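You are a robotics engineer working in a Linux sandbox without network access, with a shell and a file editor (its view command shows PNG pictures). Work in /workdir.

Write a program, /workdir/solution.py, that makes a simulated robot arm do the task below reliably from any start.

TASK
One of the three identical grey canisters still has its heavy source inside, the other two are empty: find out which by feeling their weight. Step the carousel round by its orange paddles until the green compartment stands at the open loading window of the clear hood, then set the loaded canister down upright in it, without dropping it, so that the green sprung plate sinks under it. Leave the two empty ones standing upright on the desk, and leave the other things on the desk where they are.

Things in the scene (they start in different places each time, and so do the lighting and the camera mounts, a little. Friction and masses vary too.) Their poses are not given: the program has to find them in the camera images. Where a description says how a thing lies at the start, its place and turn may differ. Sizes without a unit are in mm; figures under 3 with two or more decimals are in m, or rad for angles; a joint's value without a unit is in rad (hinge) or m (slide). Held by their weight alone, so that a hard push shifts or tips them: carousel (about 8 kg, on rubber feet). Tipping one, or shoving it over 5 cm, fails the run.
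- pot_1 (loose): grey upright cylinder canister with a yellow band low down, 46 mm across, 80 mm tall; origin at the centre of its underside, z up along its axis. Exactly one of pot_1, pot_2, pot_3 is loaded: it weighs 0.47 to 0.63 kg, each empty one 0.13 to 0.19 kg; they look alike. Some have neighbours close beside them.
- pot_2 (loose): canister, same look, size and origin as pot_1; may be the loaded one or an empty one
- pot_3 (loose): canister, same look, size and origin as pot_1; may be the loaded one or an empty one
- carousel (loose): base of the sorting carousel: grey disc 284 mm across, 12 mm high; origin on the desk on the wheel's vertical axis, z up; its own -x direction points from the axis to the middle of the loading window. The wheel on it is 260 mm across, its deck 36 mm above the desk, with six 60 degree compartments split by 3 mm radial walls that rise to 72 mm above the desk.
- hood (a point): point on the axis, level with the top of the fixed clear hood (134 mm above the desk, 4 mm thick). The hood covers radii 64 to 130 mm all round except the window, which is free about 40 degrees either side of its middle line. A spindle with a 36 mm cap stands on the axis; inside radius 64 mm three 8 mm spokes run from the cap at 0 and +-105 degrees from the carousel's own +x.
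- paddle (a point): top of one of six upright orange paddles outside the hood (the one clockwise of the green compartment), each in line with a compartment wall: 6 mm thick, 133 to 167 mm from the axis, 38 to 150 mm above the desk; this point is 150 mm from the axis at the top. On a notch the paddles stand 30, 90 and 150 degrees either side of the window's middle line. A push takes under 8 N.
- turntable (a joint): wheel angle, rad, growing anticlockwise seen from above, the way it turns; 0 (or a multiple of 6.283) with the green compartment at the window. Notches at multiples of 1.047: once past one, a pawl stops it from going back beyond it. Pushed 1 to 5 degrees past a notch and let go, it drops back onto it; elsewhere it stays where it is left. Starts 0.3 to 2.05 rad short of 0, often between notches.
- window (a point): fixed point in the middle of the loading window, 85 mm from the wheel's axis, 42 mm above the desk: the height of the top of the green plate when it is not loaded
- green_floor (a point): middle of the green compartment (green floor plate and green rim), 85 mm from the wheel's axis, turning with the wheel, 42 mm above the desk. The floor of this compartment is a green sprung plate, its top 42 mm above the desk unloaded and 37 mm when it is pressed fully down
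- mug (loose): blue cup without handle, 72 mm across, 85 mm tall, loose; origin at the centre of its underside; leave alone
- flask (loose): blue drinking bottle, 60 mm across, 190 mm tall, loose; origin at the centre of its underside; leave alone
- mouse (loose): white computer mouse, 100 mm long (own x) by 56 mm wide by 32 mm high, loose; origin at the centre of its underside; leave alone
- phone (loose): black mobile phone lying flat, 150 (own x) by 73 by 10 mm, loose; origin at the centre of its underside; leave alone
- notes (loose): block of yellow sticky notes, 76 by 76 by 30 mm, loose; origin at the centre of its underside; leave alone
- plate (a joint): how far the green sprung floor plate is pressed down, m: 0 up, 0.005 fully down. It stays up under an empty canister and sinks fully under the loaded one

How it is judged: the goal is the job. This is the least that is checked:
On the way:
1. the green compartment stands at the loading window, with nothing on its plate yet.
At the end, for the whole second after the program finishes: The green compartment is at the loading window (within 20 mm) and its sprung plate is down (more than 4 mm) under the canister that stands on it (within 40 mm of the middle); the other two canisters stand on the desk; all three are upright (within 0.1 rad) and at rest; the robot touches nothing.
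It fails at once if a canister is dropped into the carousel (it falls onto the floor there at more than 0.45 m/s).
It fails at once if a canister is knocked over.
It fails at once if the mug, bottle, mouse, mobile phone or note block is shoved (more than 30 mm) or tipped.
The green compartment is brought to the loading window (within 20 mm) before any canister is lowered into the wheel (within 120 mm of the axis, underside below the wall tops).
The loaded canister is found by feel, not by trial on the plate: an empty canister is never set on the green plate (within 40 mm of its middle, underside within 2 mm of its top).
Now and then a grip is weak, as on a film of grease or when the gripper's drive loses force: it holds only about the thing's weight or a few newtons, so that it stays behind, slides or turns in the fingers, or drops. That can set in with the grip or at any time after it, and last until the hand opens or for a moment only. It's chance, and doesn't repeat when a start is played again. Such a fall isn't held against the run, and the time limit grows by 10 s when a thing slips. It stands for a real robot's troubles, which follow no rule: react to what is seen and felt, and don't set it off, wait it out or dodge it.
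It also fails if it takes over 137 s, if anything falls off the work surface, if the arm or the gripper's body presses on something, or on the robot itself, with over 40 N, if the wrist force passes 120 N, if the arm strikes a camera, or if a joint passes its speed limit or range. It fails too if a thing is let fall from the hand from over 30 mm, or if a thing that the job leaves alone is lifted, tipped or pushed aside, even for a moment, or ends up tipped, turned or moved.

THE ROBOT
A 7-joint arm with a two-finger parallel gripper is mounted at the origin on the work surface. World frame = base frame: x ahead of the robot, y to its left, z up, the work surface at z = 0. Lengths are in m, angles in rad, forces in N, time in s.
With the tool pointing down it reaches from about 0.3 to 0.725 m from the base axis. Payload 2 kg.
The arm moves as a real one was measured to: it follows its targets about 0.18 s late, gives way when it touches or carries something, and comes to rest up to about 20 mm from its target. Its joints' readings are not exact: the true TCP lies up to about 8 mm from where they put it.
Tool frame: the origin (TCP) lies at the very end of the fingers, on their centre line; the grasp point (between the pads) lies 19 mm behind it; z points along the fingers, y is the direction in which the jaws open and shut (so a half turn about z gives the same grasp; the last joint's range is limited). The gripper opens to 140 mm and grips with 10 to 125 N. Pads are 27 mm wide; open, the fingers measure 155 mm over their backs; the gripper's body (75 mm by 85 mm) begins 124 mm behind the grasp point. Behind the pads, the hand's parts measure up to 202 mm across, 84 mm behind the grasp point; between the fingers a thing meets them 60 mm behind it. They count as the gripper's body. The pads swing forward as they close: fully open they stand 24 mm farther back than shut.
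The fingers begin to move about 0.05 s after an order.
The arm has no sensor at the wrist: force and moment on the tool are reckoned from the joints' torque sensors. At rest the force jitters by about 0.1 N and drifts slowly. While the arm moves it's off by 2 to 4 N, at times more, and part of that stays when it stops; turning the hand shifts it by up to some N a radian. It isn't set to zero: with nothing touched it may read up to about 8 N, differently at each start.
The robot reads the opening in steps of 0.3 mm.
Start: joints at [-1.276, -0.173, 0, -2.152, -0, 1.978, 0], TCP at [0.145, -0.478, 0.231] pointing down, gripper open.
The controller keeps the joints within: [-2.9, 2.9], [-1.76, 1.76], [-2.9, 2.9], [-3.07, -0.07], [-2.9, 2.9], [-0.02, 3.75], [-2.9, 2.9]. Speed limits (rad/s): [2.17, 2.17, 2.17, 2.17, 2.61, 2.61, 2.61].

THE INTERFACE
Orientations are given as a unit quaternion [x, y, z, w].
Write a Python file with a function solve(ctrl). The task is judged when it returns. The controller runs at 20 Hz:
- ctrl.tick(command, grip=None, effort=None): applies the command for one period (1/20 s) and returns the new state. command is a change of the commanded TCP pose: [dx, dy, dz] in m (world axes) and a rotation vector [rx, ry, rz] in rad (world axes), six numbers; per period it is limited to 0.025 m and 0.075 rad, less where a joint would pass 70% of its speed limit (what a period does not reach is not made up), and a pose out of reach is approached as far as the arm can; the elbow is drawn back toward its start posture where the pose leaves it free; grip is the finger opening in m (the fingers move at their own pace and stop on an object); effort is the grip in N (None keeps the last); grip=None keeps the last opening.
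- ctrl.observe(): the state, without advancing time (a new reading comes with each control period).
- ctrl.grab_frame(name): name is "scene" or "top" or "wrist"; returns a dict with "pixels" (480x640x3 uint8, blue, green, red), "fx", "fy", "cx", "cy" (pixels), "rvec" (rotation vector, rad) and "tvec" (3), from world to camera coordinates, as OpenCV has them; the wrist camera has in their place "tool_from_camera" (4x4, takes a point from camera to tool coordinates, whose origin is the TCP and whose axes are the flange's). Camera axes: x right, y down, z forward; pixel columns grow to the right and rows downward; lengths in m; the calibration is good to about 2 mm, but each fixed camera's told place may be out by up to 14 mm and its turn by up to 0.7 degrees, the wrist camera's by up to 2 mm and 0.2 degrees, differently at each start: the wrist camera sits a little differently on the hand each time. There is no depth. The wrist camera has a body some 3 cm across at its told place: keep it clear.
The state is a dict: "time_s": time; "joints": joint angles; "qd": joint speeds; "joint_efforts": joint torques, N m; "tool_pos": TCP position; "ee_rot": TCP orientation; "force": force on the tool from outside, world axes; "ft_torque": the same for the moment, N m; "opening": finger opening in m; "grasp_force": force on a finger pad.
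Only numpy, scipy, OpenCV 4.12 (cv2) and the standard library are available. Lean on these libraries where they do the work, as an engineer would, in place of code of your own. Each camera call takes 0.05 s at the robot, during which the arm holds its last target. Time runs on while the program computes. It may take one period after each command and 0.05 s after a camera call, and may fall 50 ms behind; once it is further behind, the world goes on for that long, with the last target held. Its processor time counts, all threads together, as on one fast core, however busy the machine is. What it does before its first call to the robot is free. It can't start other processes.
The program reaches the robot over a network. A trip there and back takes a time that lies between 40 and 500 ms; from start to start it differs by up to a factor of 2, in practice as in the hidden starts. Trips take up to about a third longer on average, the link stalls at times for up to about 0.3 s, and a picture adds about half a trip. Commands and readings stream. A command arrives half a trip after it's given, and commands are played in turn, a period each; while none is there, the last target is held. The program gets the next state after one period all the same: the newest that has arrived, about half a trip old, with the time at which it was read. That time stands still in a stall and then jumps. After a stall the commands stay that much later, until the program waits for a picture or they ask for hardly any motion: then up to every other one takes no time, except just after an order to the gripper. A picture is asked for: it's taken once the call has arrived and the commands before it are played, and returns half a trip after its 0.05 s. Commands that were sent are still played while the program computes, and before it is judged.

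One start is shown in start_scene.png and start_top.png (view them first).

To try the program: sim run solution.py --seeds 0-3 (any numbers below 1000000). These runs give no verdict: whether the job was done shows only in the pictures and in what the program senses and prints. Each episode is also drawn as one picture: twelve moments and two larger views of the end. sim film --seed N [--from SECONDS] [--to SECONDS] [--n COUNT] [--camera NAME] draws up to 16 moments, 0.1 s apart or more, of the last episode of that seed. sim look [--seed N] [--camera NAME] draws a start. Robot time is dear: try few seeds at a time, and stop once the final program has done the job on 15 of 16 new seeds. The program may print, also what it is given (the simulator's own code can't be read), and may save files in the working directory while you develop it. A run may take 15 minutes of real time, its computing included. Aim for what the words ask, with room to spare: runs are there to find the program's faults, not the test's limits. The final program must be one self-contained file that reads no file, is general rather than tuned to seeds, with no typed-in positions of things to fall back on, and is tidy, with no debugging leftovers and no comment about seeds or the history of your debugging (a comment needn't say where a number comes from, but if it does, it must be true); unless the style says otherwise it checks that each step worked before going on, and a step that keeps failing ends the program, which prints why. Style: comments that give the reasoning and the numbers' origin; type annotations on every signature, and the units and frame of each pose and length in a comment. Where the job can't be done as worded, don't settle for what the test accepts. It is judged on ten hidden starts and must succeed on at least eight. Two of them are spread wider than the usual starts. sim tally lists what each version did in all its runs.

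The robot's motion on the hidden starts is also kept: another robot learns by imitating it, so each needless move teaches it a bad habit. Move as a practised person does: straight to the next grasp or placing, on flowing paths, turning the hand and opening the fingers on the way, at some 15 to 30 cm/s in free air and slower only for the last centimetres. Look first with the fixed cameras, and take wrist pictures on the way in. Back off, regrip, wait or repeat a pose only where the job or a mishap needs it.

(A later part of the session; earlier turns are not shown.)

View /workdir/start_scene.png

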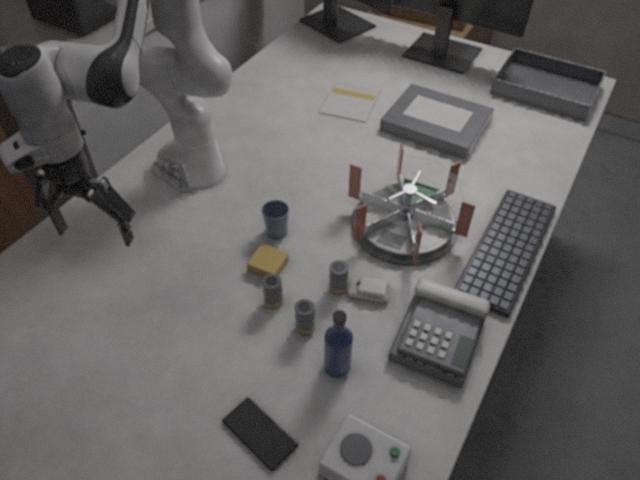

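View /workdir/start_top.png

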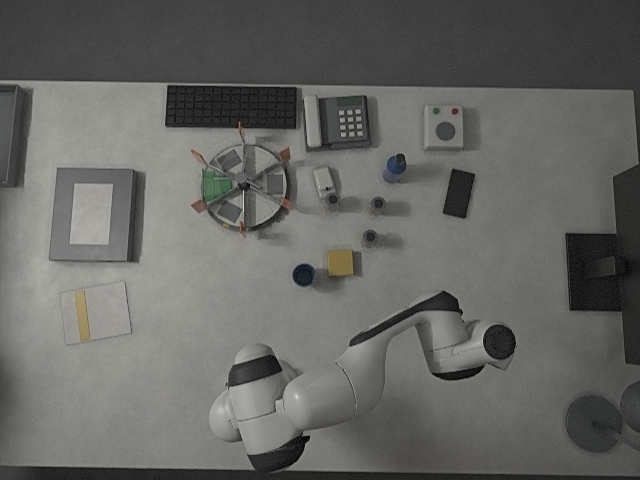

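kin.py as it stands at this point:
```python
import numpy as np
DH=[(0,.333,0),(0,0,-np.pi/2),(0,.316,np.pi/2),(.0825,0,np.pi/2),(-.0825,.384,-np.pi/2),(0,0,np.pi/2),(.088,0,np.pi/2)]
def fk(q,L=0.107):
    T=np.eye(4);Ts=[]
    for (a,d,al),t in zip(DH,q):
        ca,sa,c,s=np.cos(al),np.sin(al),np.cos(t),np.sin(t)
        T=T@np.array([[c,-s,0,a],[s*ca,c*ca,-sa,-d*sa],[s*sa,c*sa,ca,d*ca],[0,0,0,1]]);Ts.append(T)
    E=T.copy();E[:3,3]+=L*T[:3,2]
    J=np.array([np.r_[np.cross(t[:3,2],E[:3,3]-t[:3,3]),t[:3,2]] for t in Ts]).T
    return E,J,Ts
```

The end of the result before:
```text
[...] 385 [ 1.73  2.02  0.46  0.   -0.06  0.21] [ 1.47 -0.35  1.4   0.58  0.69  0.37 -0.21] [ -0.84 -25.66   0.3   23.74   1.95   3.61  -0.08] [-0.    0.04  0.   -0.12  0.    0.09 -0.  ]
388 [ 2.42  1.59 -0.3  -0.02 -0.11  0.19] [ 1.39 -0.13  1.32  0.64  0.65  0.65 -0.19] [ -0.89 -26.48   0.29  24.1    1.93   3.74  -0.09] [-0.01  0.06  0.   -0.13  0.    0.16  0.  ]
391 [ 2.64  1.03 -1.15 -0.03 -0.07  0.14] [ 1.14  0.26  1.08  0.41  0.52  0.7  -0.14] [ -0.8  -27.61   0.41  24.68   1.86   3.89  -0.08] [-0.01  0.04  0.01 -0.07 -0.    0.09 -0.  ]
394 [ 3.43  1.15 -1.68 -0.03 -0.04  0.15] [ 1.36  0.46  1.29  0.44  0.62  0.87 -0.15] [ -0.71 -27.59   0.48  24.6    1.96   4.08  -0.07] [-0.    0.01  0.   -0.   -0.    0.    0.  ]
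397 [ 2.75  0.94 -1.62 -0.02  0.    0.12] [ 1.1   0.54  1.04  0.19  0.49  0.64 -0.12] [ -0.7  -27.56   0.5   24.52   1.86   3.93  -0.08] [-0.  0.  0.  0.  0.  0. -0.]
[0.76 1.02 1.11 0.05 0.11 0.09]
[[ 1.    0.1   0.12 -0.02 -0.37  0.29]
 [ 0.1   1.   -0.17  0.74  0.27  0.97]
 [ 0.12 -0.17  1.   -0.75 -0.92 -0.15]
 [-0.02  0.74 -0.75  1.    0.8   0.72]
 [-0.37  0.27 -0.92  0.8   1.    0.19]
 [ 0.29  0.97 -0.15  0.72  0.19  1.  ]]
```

```bash
cd /workdir; cat > an3.py <<'E'
import pickle,numpy as np
from kin import *
np.set_printoptions(precision=3,suppress=True,linewidth=220)
log,fr=pickle.load(open('d/f001.pkl','rb'))
for a,b in ((10,48),(70,120),(130,147),(160,195),(210,250),(250,370),(370,482)):
    W=np.array([np.r_[s['force'],s['ft_torque']] for c,s in log[a:b]]);X=np.c_[W[:,:3],np.ones(len(W))]
    A=np.linalg.lstsq(X,W[:,3:],rcond=None)[0];print(a,b,log[b-1][0],'\n',A.T,(W[:,3:]-X@A).std(0))
    X=np.c_[W[:,[0,1,3,4,5]],np.ones(len(W))];A=np.linalg.lstsq(X,W[:,2],rcond=None)[0];print('fz',A,(W[:,2]-X@A).std(),W[:,2].std())
E
python3 an3.py
```

```text
10 48 [ 0.48 -0.25  0.27 -0.4 ] 
 [[ 0.009  0.031 -0.083  0.003]
 [-0.031  0.012 -0.021  0.057]
 [ 0.053 -0.007 -0.002 -0.066]] [0.019 0.029 0.045]
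fz [  0.22    0.317 -11.203   0.322  -1.705  -0.278] 0.20788632846687677 0.7917191787479001
70 120 [0.5  0.1  0.27 0.  ] 
 [[ 0.007  0.048 -0.038 -0.075]
 [-0.038 -0.008 -0.07   0.03 ]
 [ 0.024  0.04  -0.001  0.012]] [0.027 0.019 0.035]
fz [ -0.29    0.282  -4.481 -10.657  -3.241  -0.091] 0.24575980376454798 0.8905249281636585
130 147 [0.44 0.1  0.19 0.  ] 
 [[ 0.006  0.03  -0.016 -0.091]
 [-0.016 -0.014 -0.053 -0.077]
 [ 0.025  0.071 -0.002 -0.01 ]] [0.01  0.038 0.01 ]
fz [  0.176   1.154 -32.258  -7.935  -3.601  -3.677] 0.3585590055321718 1.9302329688532887
160 195 [0.44 0.1  0.19 1.2 ] 
 [[ 0.023  0.012  0.014 -0.094]
 [-0.005 -0.004 -0.066 -0.098]
 [-0.013  0.064 -0.002  0.038]] [0.036 0.022 0.029]
fz [ -0.197  -0.097   5.13  -12.395   0.013  -0.929] 0.23551471267914348 0.8100072279985923
210 250 [ 0.45 -0.2   0.26  0.  ] 
 [[-0.001  0.015  0.034 -0.072]
 [ 0.002 -0.026 -0.079  0.064]
 [-0.002  0.055 -0.009  0.076]] [0.04  0.045 0.035]
fz [ 0.012 -0.621  2.387 -7.851  5.615 -0.03 ] 0.3858100958555987 0.7283857777832041
250 370 [ 0.45  -0.2    0.256  0.   ] 
 [[ 0.004  0.029 -0.03  -0.088]
 [-0.031  0.016 -0.091 -0.034]
 [ 0.018  0.079 -0.     0.003]] [0.009 0.026 0.01 ]
fz [ -0.142  -0.051 -22.718  -3.067   9.603  -2.221] 0.23246270412911743 1.2766285275655997
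370 482 [ 0.45 -0.2   0.26  0.  ] 
 [[-0.005  0.038 -0.024 -0.072]
 [-0.045  0.035 -0.085 -0.043]
 [ 0.025  0.078 -0.    -0.007]] [0.009 0.025 0.01 ]
fz [ -0.437   0.304   8.729 -12.689  -2.824  -0.139] 0.2771731197766166 0.7994764512274668
```

```bash
cd /workdir; mkdir -p L; for s in $(seq 0 31); do for c in top scene; do sim look --seed $s --camera $c >/dev/null; mv pics/look_$s.png L/${c}_$s.png; done; done; python3 -c "
import cv2,numpy as np
im=[cv2.imread(f'L/top_{s}.png')[100:320,130:530] for s in range(32)]
print(cv2.imread('L/top_0.png').shape)
cv2.imwrite('a.png',np.vstack([np.hstack(im[i:i+4]) for i in range(0,32,4)]))
"
```

View /workdir/a.png

```bash
cd /workdir; cat > an4.py <<'E'
import pickle,numpy as np
from kin import *
from scipy.spatial.transform import Rotation as Ro
np.set_printoptions(precision=2,suppress=True,linewidth=220)
log,fr=pickle.load(open('d/f001.pkl','rb'))
# command timeline
t=np.array([s['time_s'] for c,s in log]);C=np.array([c for c,s in log])
brk=[0]+sorted(set(f[4] for f in fr if f[4]>0))
tn=np.zeros(len(t))
for a,b in zip(brk,brk[1:]): tn[a:b]=np.median(t[a:b]-.05*np.arange(b-a))+.05*np.arange(b-a)
sg=np.zeros(7);S=[]
for c,s in log:
    sg=np.clip(sg+s['qd']*.05/.002,-1,1);S.append(sg)
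best=[]
for D in np.arange(.3,.5,.02):
    X=[];Y=[]
    for i,(c,s) in enumerate(log):
        ci=np.array([np.interp(t[i]-D,tn,C[:,k]) for k in range(4)])
        Rc=Ro.from_euler('z',ci[3])*Ro.from_euler('x',np.pi)
        e=np.r_[s['tool_pos']-ci[:3],(Ro.from_quat(s['ee_rot'])*Rc.inv()).as_rotvec()]
        E,J,_=fk(s['joints'],.3509);w=np.array([1,1,1,.3,.3,.1])
        X.append(np.c_[J*s['qd'],J*S[i],J[:,[1,3,5]]]*w[:,None]);Y.append(e*w)
    X=np.vstack(X);Y=np.concatenate(Y);A=np.linalg.lstsq(X,Y,rcond=None)[0];r=(Y-X@A).reshape(-1,6)
    print(round(D,2),A[:7],A[7:]*1e3,r.std(0)*1e3)
E
python3 an4.py
```

```text
mv: cannot stat 'pics/look_0.png': No such file or directory
mv: cannot stat 'pics/look_0.png': No such file or directory
mv: cannot stat 'pics/look_1.png': No such file or directory
mv: cannot stat 'pics/look_2.png': No such file or directory
mv: cannot stat 'pics/look_3.png': No such file or directory
mv: cannot stat 'pics/look_4.png': No such file or directory
mv: cannot stat 'pics/look_5.png': No such file or directory
mv: cannot stat 'pics/look_6.png': No such file or directory
mv: cannot stat 'pics/look_7.png': No such file or directory
mv: cannot stat 'pics/look_8.png': No such file or directory
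mv: cannot stat 'pics/look_9.png': No such file or directory
mv: cannot stat 'pics/look_10.png': No such file or directory
mv: cannot stat 'pics/look_11.png': No such file or directory
mv: cannot stat 'pics/look_12.png': No such file or directory
mv: cannot stat 'pics/look_13.png': No such file or directory
mv: cannot stat 'pics/look_14.png': No such file or directory
mv: cannot stat 'pics/look_15.png': No such file or directory
mv: cannot stat 'pics/look_16.png': No such file or directory
mv: cannot stat 'pics/look_17.png': No such file or directory
mv: cannot stat 'pics/look_18.png': No such file or directory
mv: cannot stat 'pics/look_19.png': No such file or directory
mv: cannot stat 'pics/look_20.png': No such file or directory
mv: cannot stat 'pics/look_21.png': No such file or directory
mv: cannot stat 'pics/look_22.png': No such file or directory
mv: cannot stat 'pics/look_23.png': No such file or directory
mv: cannot stat 'pics/look_24.png': No such file or directory
mv: cannot stat 'pics/look_25.png': No such file or directory
mv: cannot stat 'pics/look_26.png': No such file or directory
mv: cannot stat 'pics/look_27.png': No such file or directory
mv: cannot stat 'pics/look_28.png': No such file or directory
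mv: cannot stat 'pics/look_29.png': No such file or directory
mv: cannot stat 'pics/look_30.png': No such file or directory
mv: cannot stat 'pics/look_31.png': No such file or directory
[ WARN:0@0.008] global loadsave.cpp:275 findDecoder imread_('L/top_0.png'): can't open/read file: check file path/integrity
Traceback (most recent call last):
  File "<string>", line 3, in <module>
    im=[cv2.imread(f'L/top_{s}.png')[100:320,130:530] for s in range(32)]
        ~~~~~~~~~~~~~~~~~~~~~~~~~~~~^^^^^^^^^^^^^^^^^
TypeError: 'NoneType' object is not subscriptable
```

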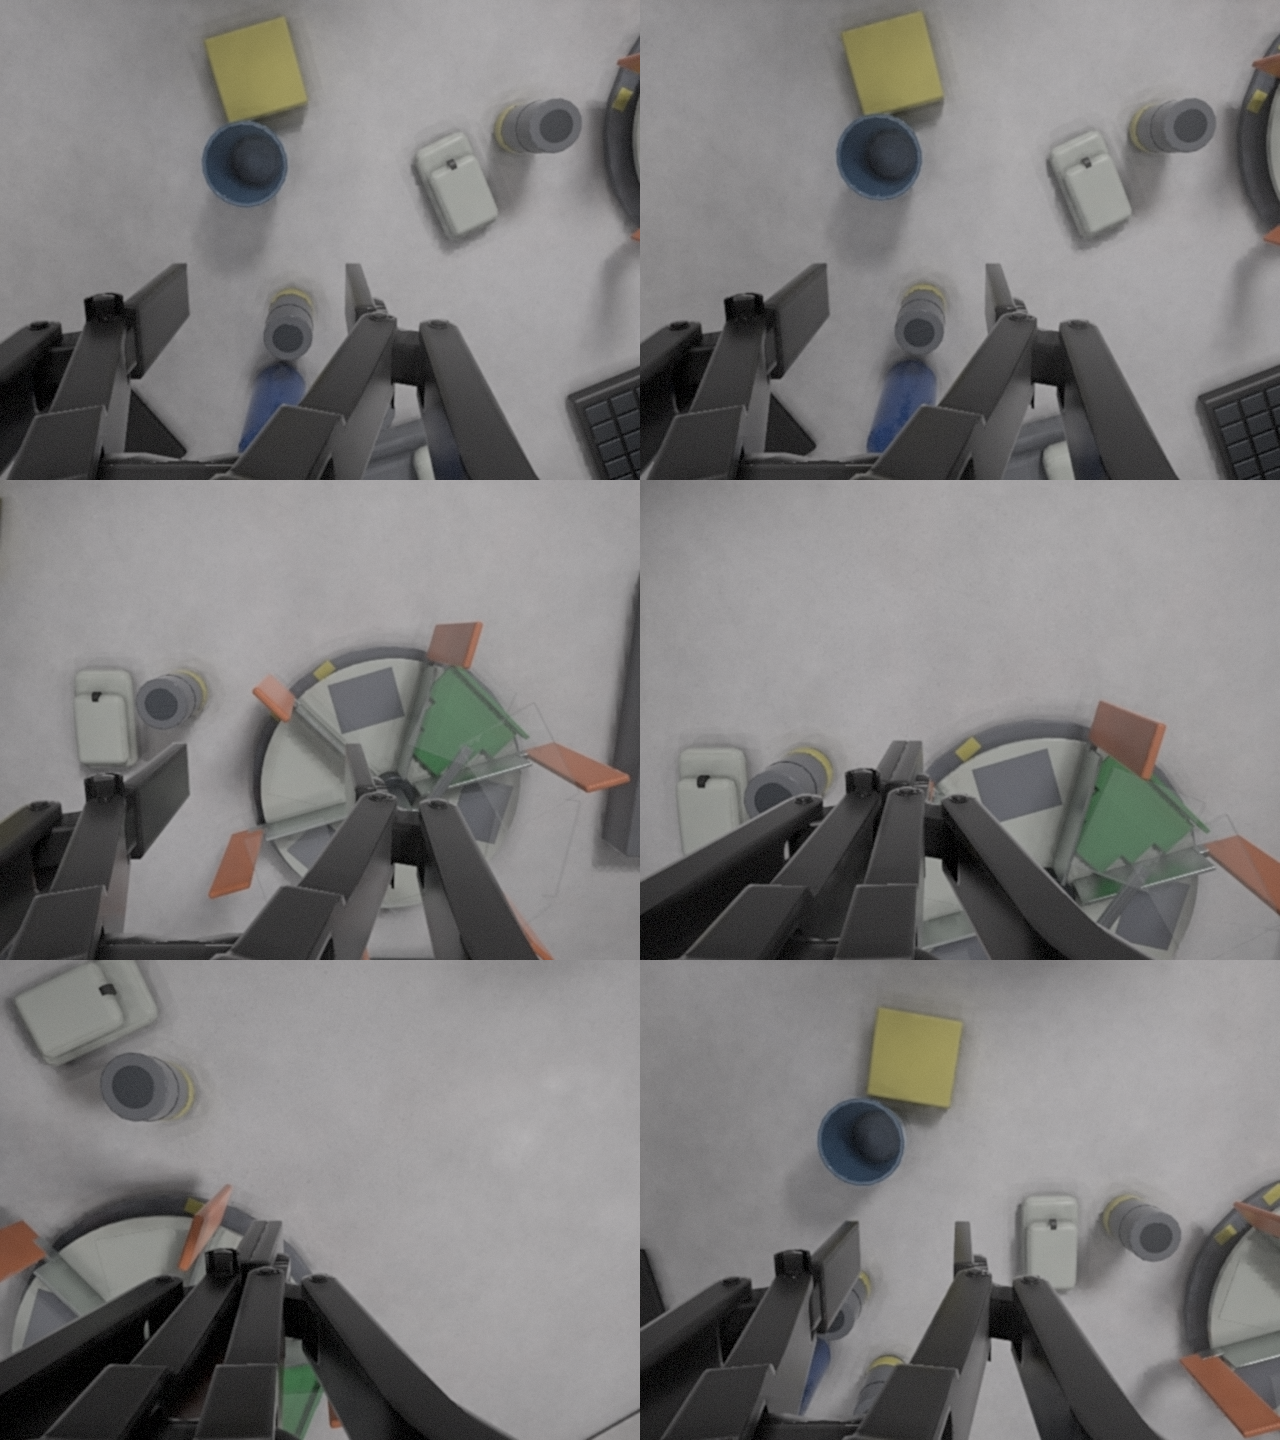

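```text
0.3 [-0.28 -0.3  -0.31 -0.27 -0.33 -0.31 -0.28] [ 6.94 -0.46  6.29  0.9  -7.71 -5.74 -9.12 20.8   7.52  7.95] [5.25 4.86 5.54 1.91 3.29 1.99]
0.32 [-0.26 -0.29 -0.29 -0.26 -0.3  -0.3  -0.26] [ 6.61 -0.39  5.66  0.8  -7.68 -5.73 -9.46 20.53  7.28  7.91] [4.97 4.37 5.09 1.89 3.27 1.76]
0.34 [-0.24 -0.28 -0.26 -0.25 -0.28 -0.29 -0.24] [ 6.26 -0.33  5.04  0.7  -7.65 -5.73 -9.78 20.26  7.04  7.88] [4.72 3.91 4.67 1.87 3.26 1.54]
0.36 [-0.22 -0.26 -0.23 -0.24 -0.25 -0.28 -0.22] [  5.94  -0.28   4.45   0.61  -7.63  -5.74 -10.08  20.03   6.84   7.84] [4.48 3.5  4.28 1.86 3.24 1.34]
0.38 [-0.2  -0.25 -0.21 -0.23 -0.23 -0.26 -0.2 ] [  5.6   -0.26   3.9    0.52  -7.63  -5.76 -10.34  19.82   6.66   7.81] [4.27 3.15 3.91 1.84 3.22 1.17]
0.4 [-0.18 -0.24 -0.18 -0.21 -0.21 -0.25 -0.18] [  5.28  -0.23   3.36   0.44  -7.62  -5.79 -10.59  19.62   6.48   7.77] [4.08 2.83 3.58 1.83 3.2  1.02]
0.42 [-0.16 -0.22 -0.16 -0.2  -0.18 -0.23 -0.16] [  4.99  -0.24   2.91   0.36  -7.62  -5.83 -10.79  19.46   6.36   7.73] [3.91 2.59 3.3  1.81 3.17 0.91]
0.44 [-0.14 -0.2  -0.14 -0.18 -0.16 -0.22 -0.14] [  4.7   -0.24   2.46   0.28  -7.63  -5.88 -10.99  19.31   6.24   7.69] [3.77 2.39 3.06 1.8  3.15 0.82]
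0.46 [-0.12 -0.19 -0.11 -0.17 -0.14 -0.2  -0.12] [  4.45  -0.26   2.08   0.21  -7.64  -5.94 -11.15  19.18   6.14   7.64] [3.65 2.25 2.87 1.79 3.13 0.76]
0.48 [-0.1  -0.17 -0.09 -0.15 -0.12 -0.18 -0.1 ] [  4.22  -0.29   1.76   0.13  -7.65  -6.01 -11.29  19.08   6.07   7.6 ] [3.55 2.15 2.73 1.78 3.1  0.73]
```

```bash
cd /workdir; ls pics | head -80 | tr '\n' ' '; sim look --seed 0 --camera top; ls L
```

```text
film_2_1.png look_32.png look_33.png look_34.png look_35.png look_36.png look_37.png look_38.png look_39.png look_40.png look_41.png look_42.png look_43.png look_44.png look_45.png look_46.png look_47.png look_48.png look_49.png look_50.png look_51.png look_52.png look_53.png look_54.png look_55.png look_56.png look_57.png look_58.png look_59.png look_60.png look_61.png look_62.png look_63.png look_64.png look_65.png look_66.png look_67.png look_68.png picture: /workdir/pics/look_69.png
top_1.png
top_10.png
top_11.png
top_12.png
top_13.png
top_14.png
top_15.png
top_16.png
top_17.png
top_18.png
top_19.png
top_2.png
top_20.png
top_21.png
top_22.png
top_23.png
top_24.png
top_25.png
top_26.png
top_27.png
top_28.png
top_29.png
top_3.png
top_30.png
top_31.png
top_4.png
top_5.png
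top_6.png
top_7.png
top_8.png
top_9.png
```

```bash
cd /workdir; rm L/*; for s in $(seq 0 31); do for c in top scene; do p=$(sim look --seed $s --camera $c | sed 's/picture: //'); cp $p L/${c}_$s.png; done; done; python3 -c "
import cv2,numpy as np
im=[cv2.imread(f'L/top_{s}.png')[100:320,130:530] for s in range(32)]
print(cv2.imread('L/top_0.png').shape)
cv2.imwrite('a.png',np.vstack([np.hstack(im[i:i+4]) for i in range(0,32,4)]))
im=[cv2.imread(f'L/scene_{s}.png')[110:440,190:510] for s in range(20)]
cv2.imwrite('b.png',np.vstack([np.hstack(im[i:i+5]) for i in range(0,20,5)]))
"
```

View /workdir/a.png

View /workdir/b.png

```text
(480, 640, 3)
```

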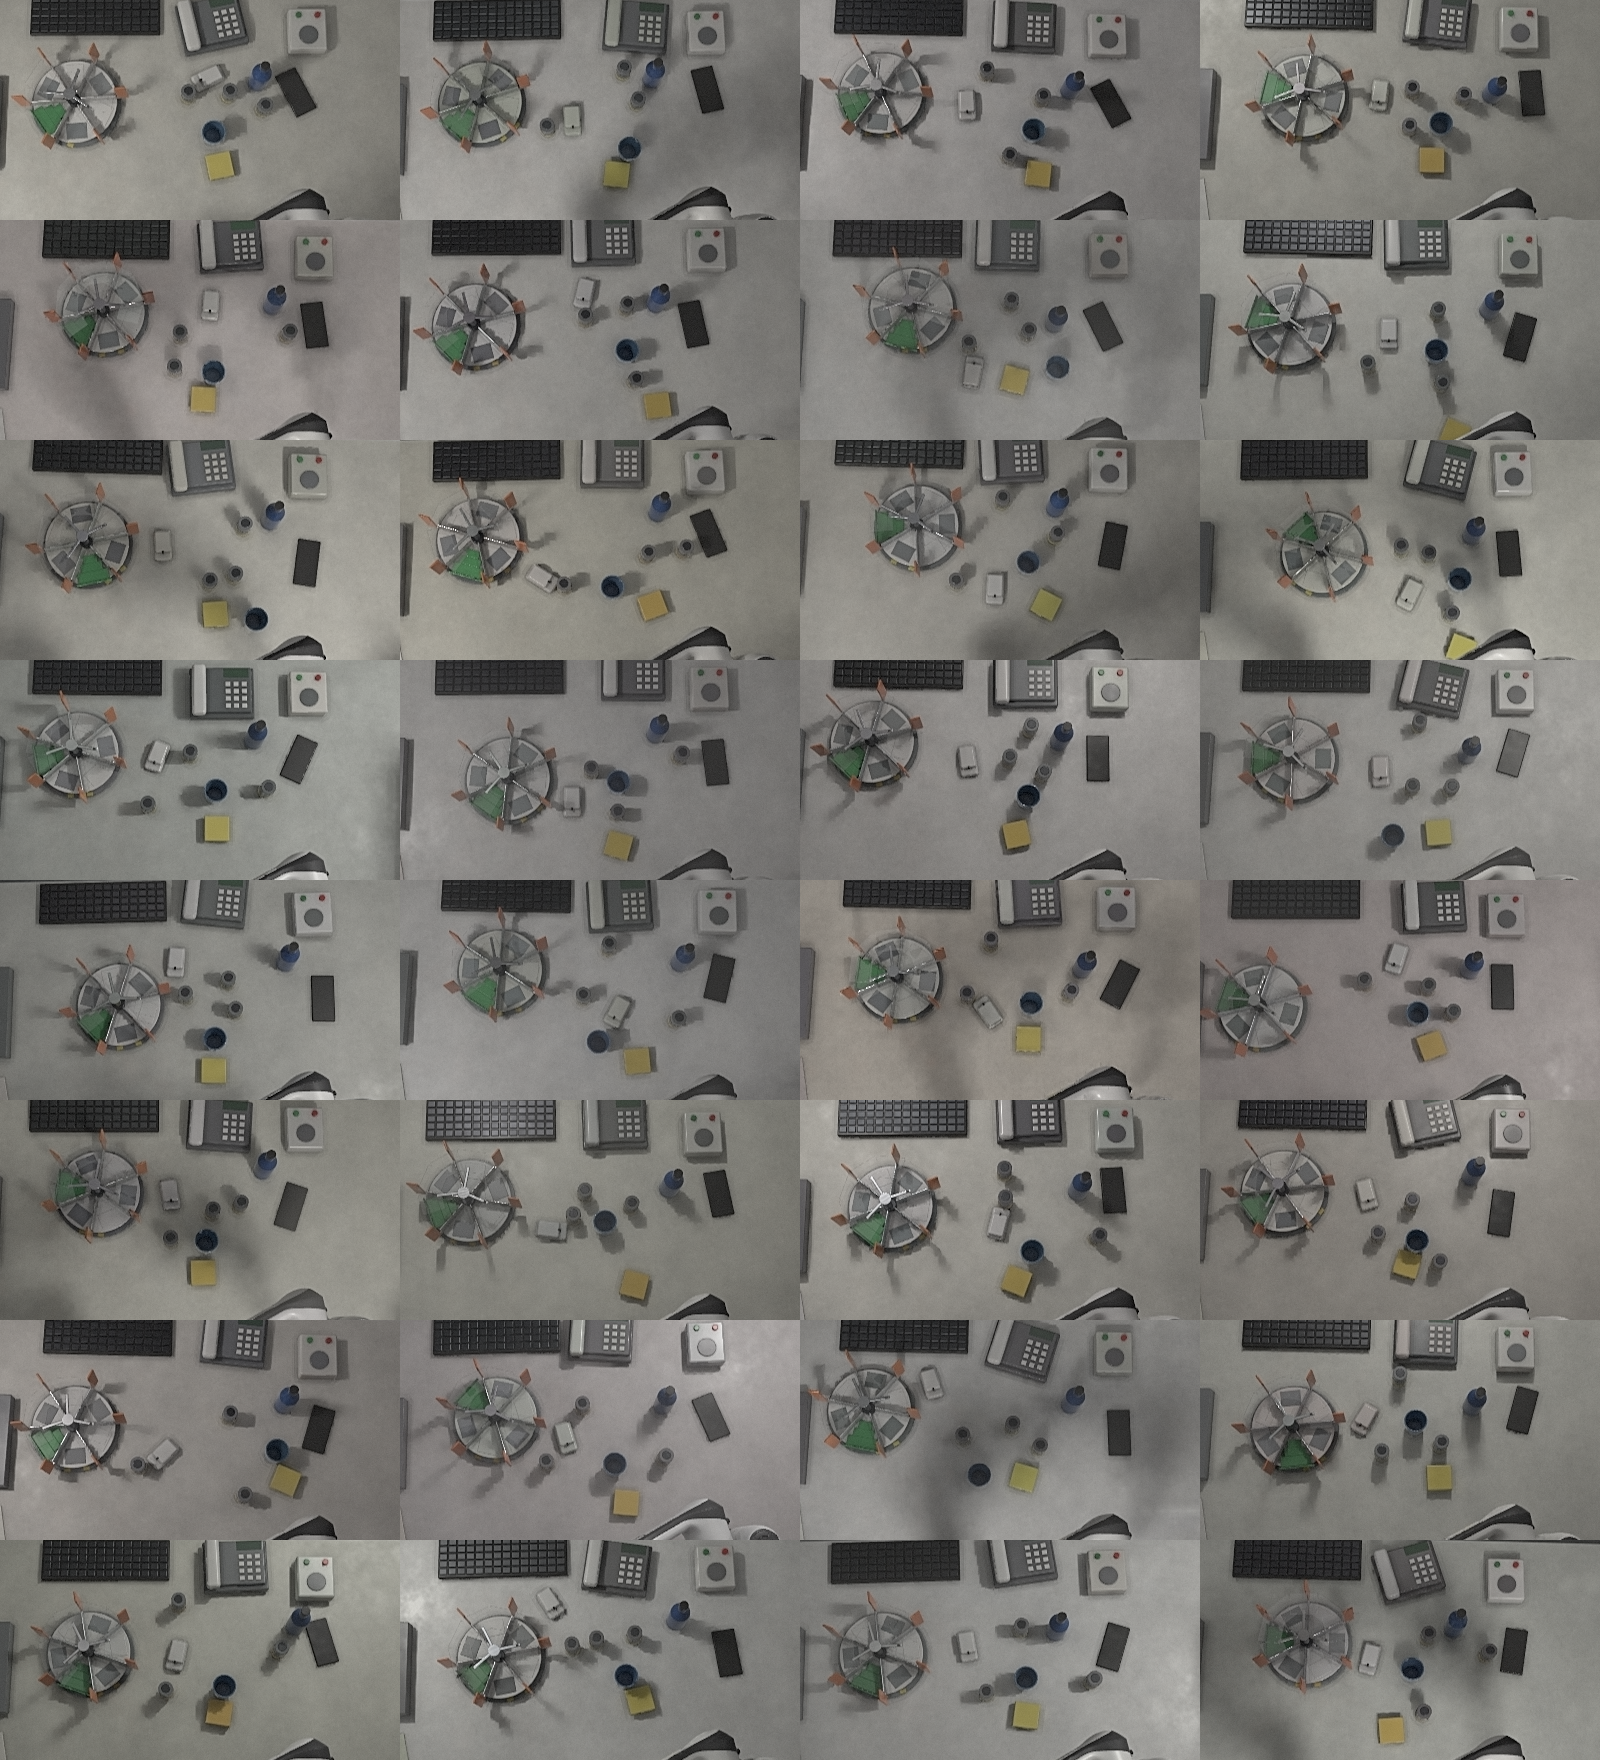

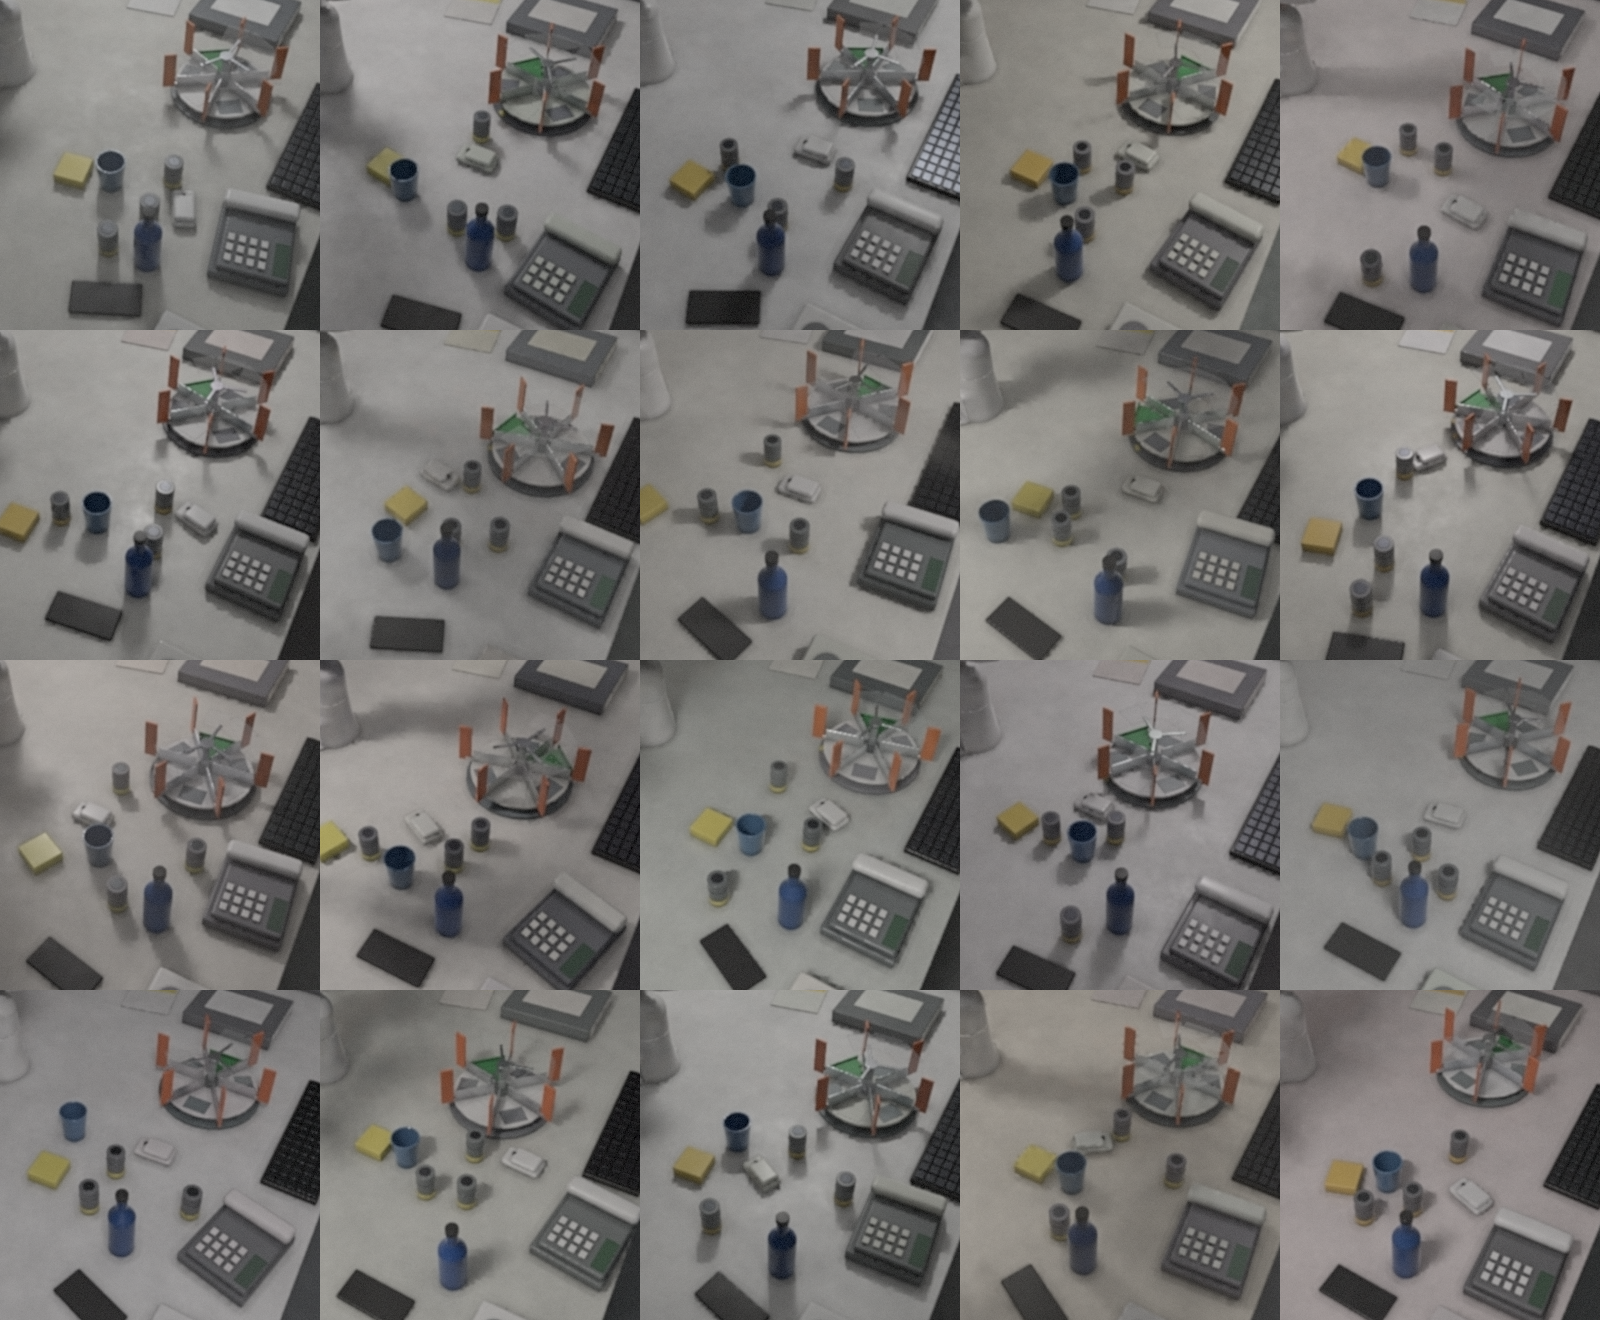

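```bash
cd /workdir; python3 -c "
import cv2,numpy as np
im=[]
for s in (4,16,5,26,8,19,24,14,27,9,12,31):
    a=cv2.imread(f'L/top_{s}.png').astype(int);m=(a[...,2]-a[...,1]>25);m[:,300:]=0;m[280:]=0;y,x=np.nonzero(m);y=(y.min()+y.max())//2;x=(x.min()+x.max())//2
    im.append(cv2.resize(np.clip(a[y-62:y+68,x-65:x+65]*1.4,0,255).astype('uint8'),None,fx=3.2,fy=3.2,interpolation=cv2.INTER_CUBIC))
cv2.imwrite('a.png',np.vstack([np.hstack(im[i:i+4]) for i in range(0,12,4)]))
import pickle
log,fr=pickle.load(open('d/f001.pkl','rb'))
w=[f[1]['pixels'] for f in fr if f[0]=='wrist']
cv2.imwrite('b.png',np.vstack([cv2.resize(w[2][130:430,200:640],None,fx=3,fy=3,interpolation=cv2.INTER_CUBIC),cv2.resize(w[4][60:290,0:440],None,fx=3,fy=3,interpolation=cv2.INTER_CUBIC)]))
"
```

View /workdir/a.png

View /workdir/b.png

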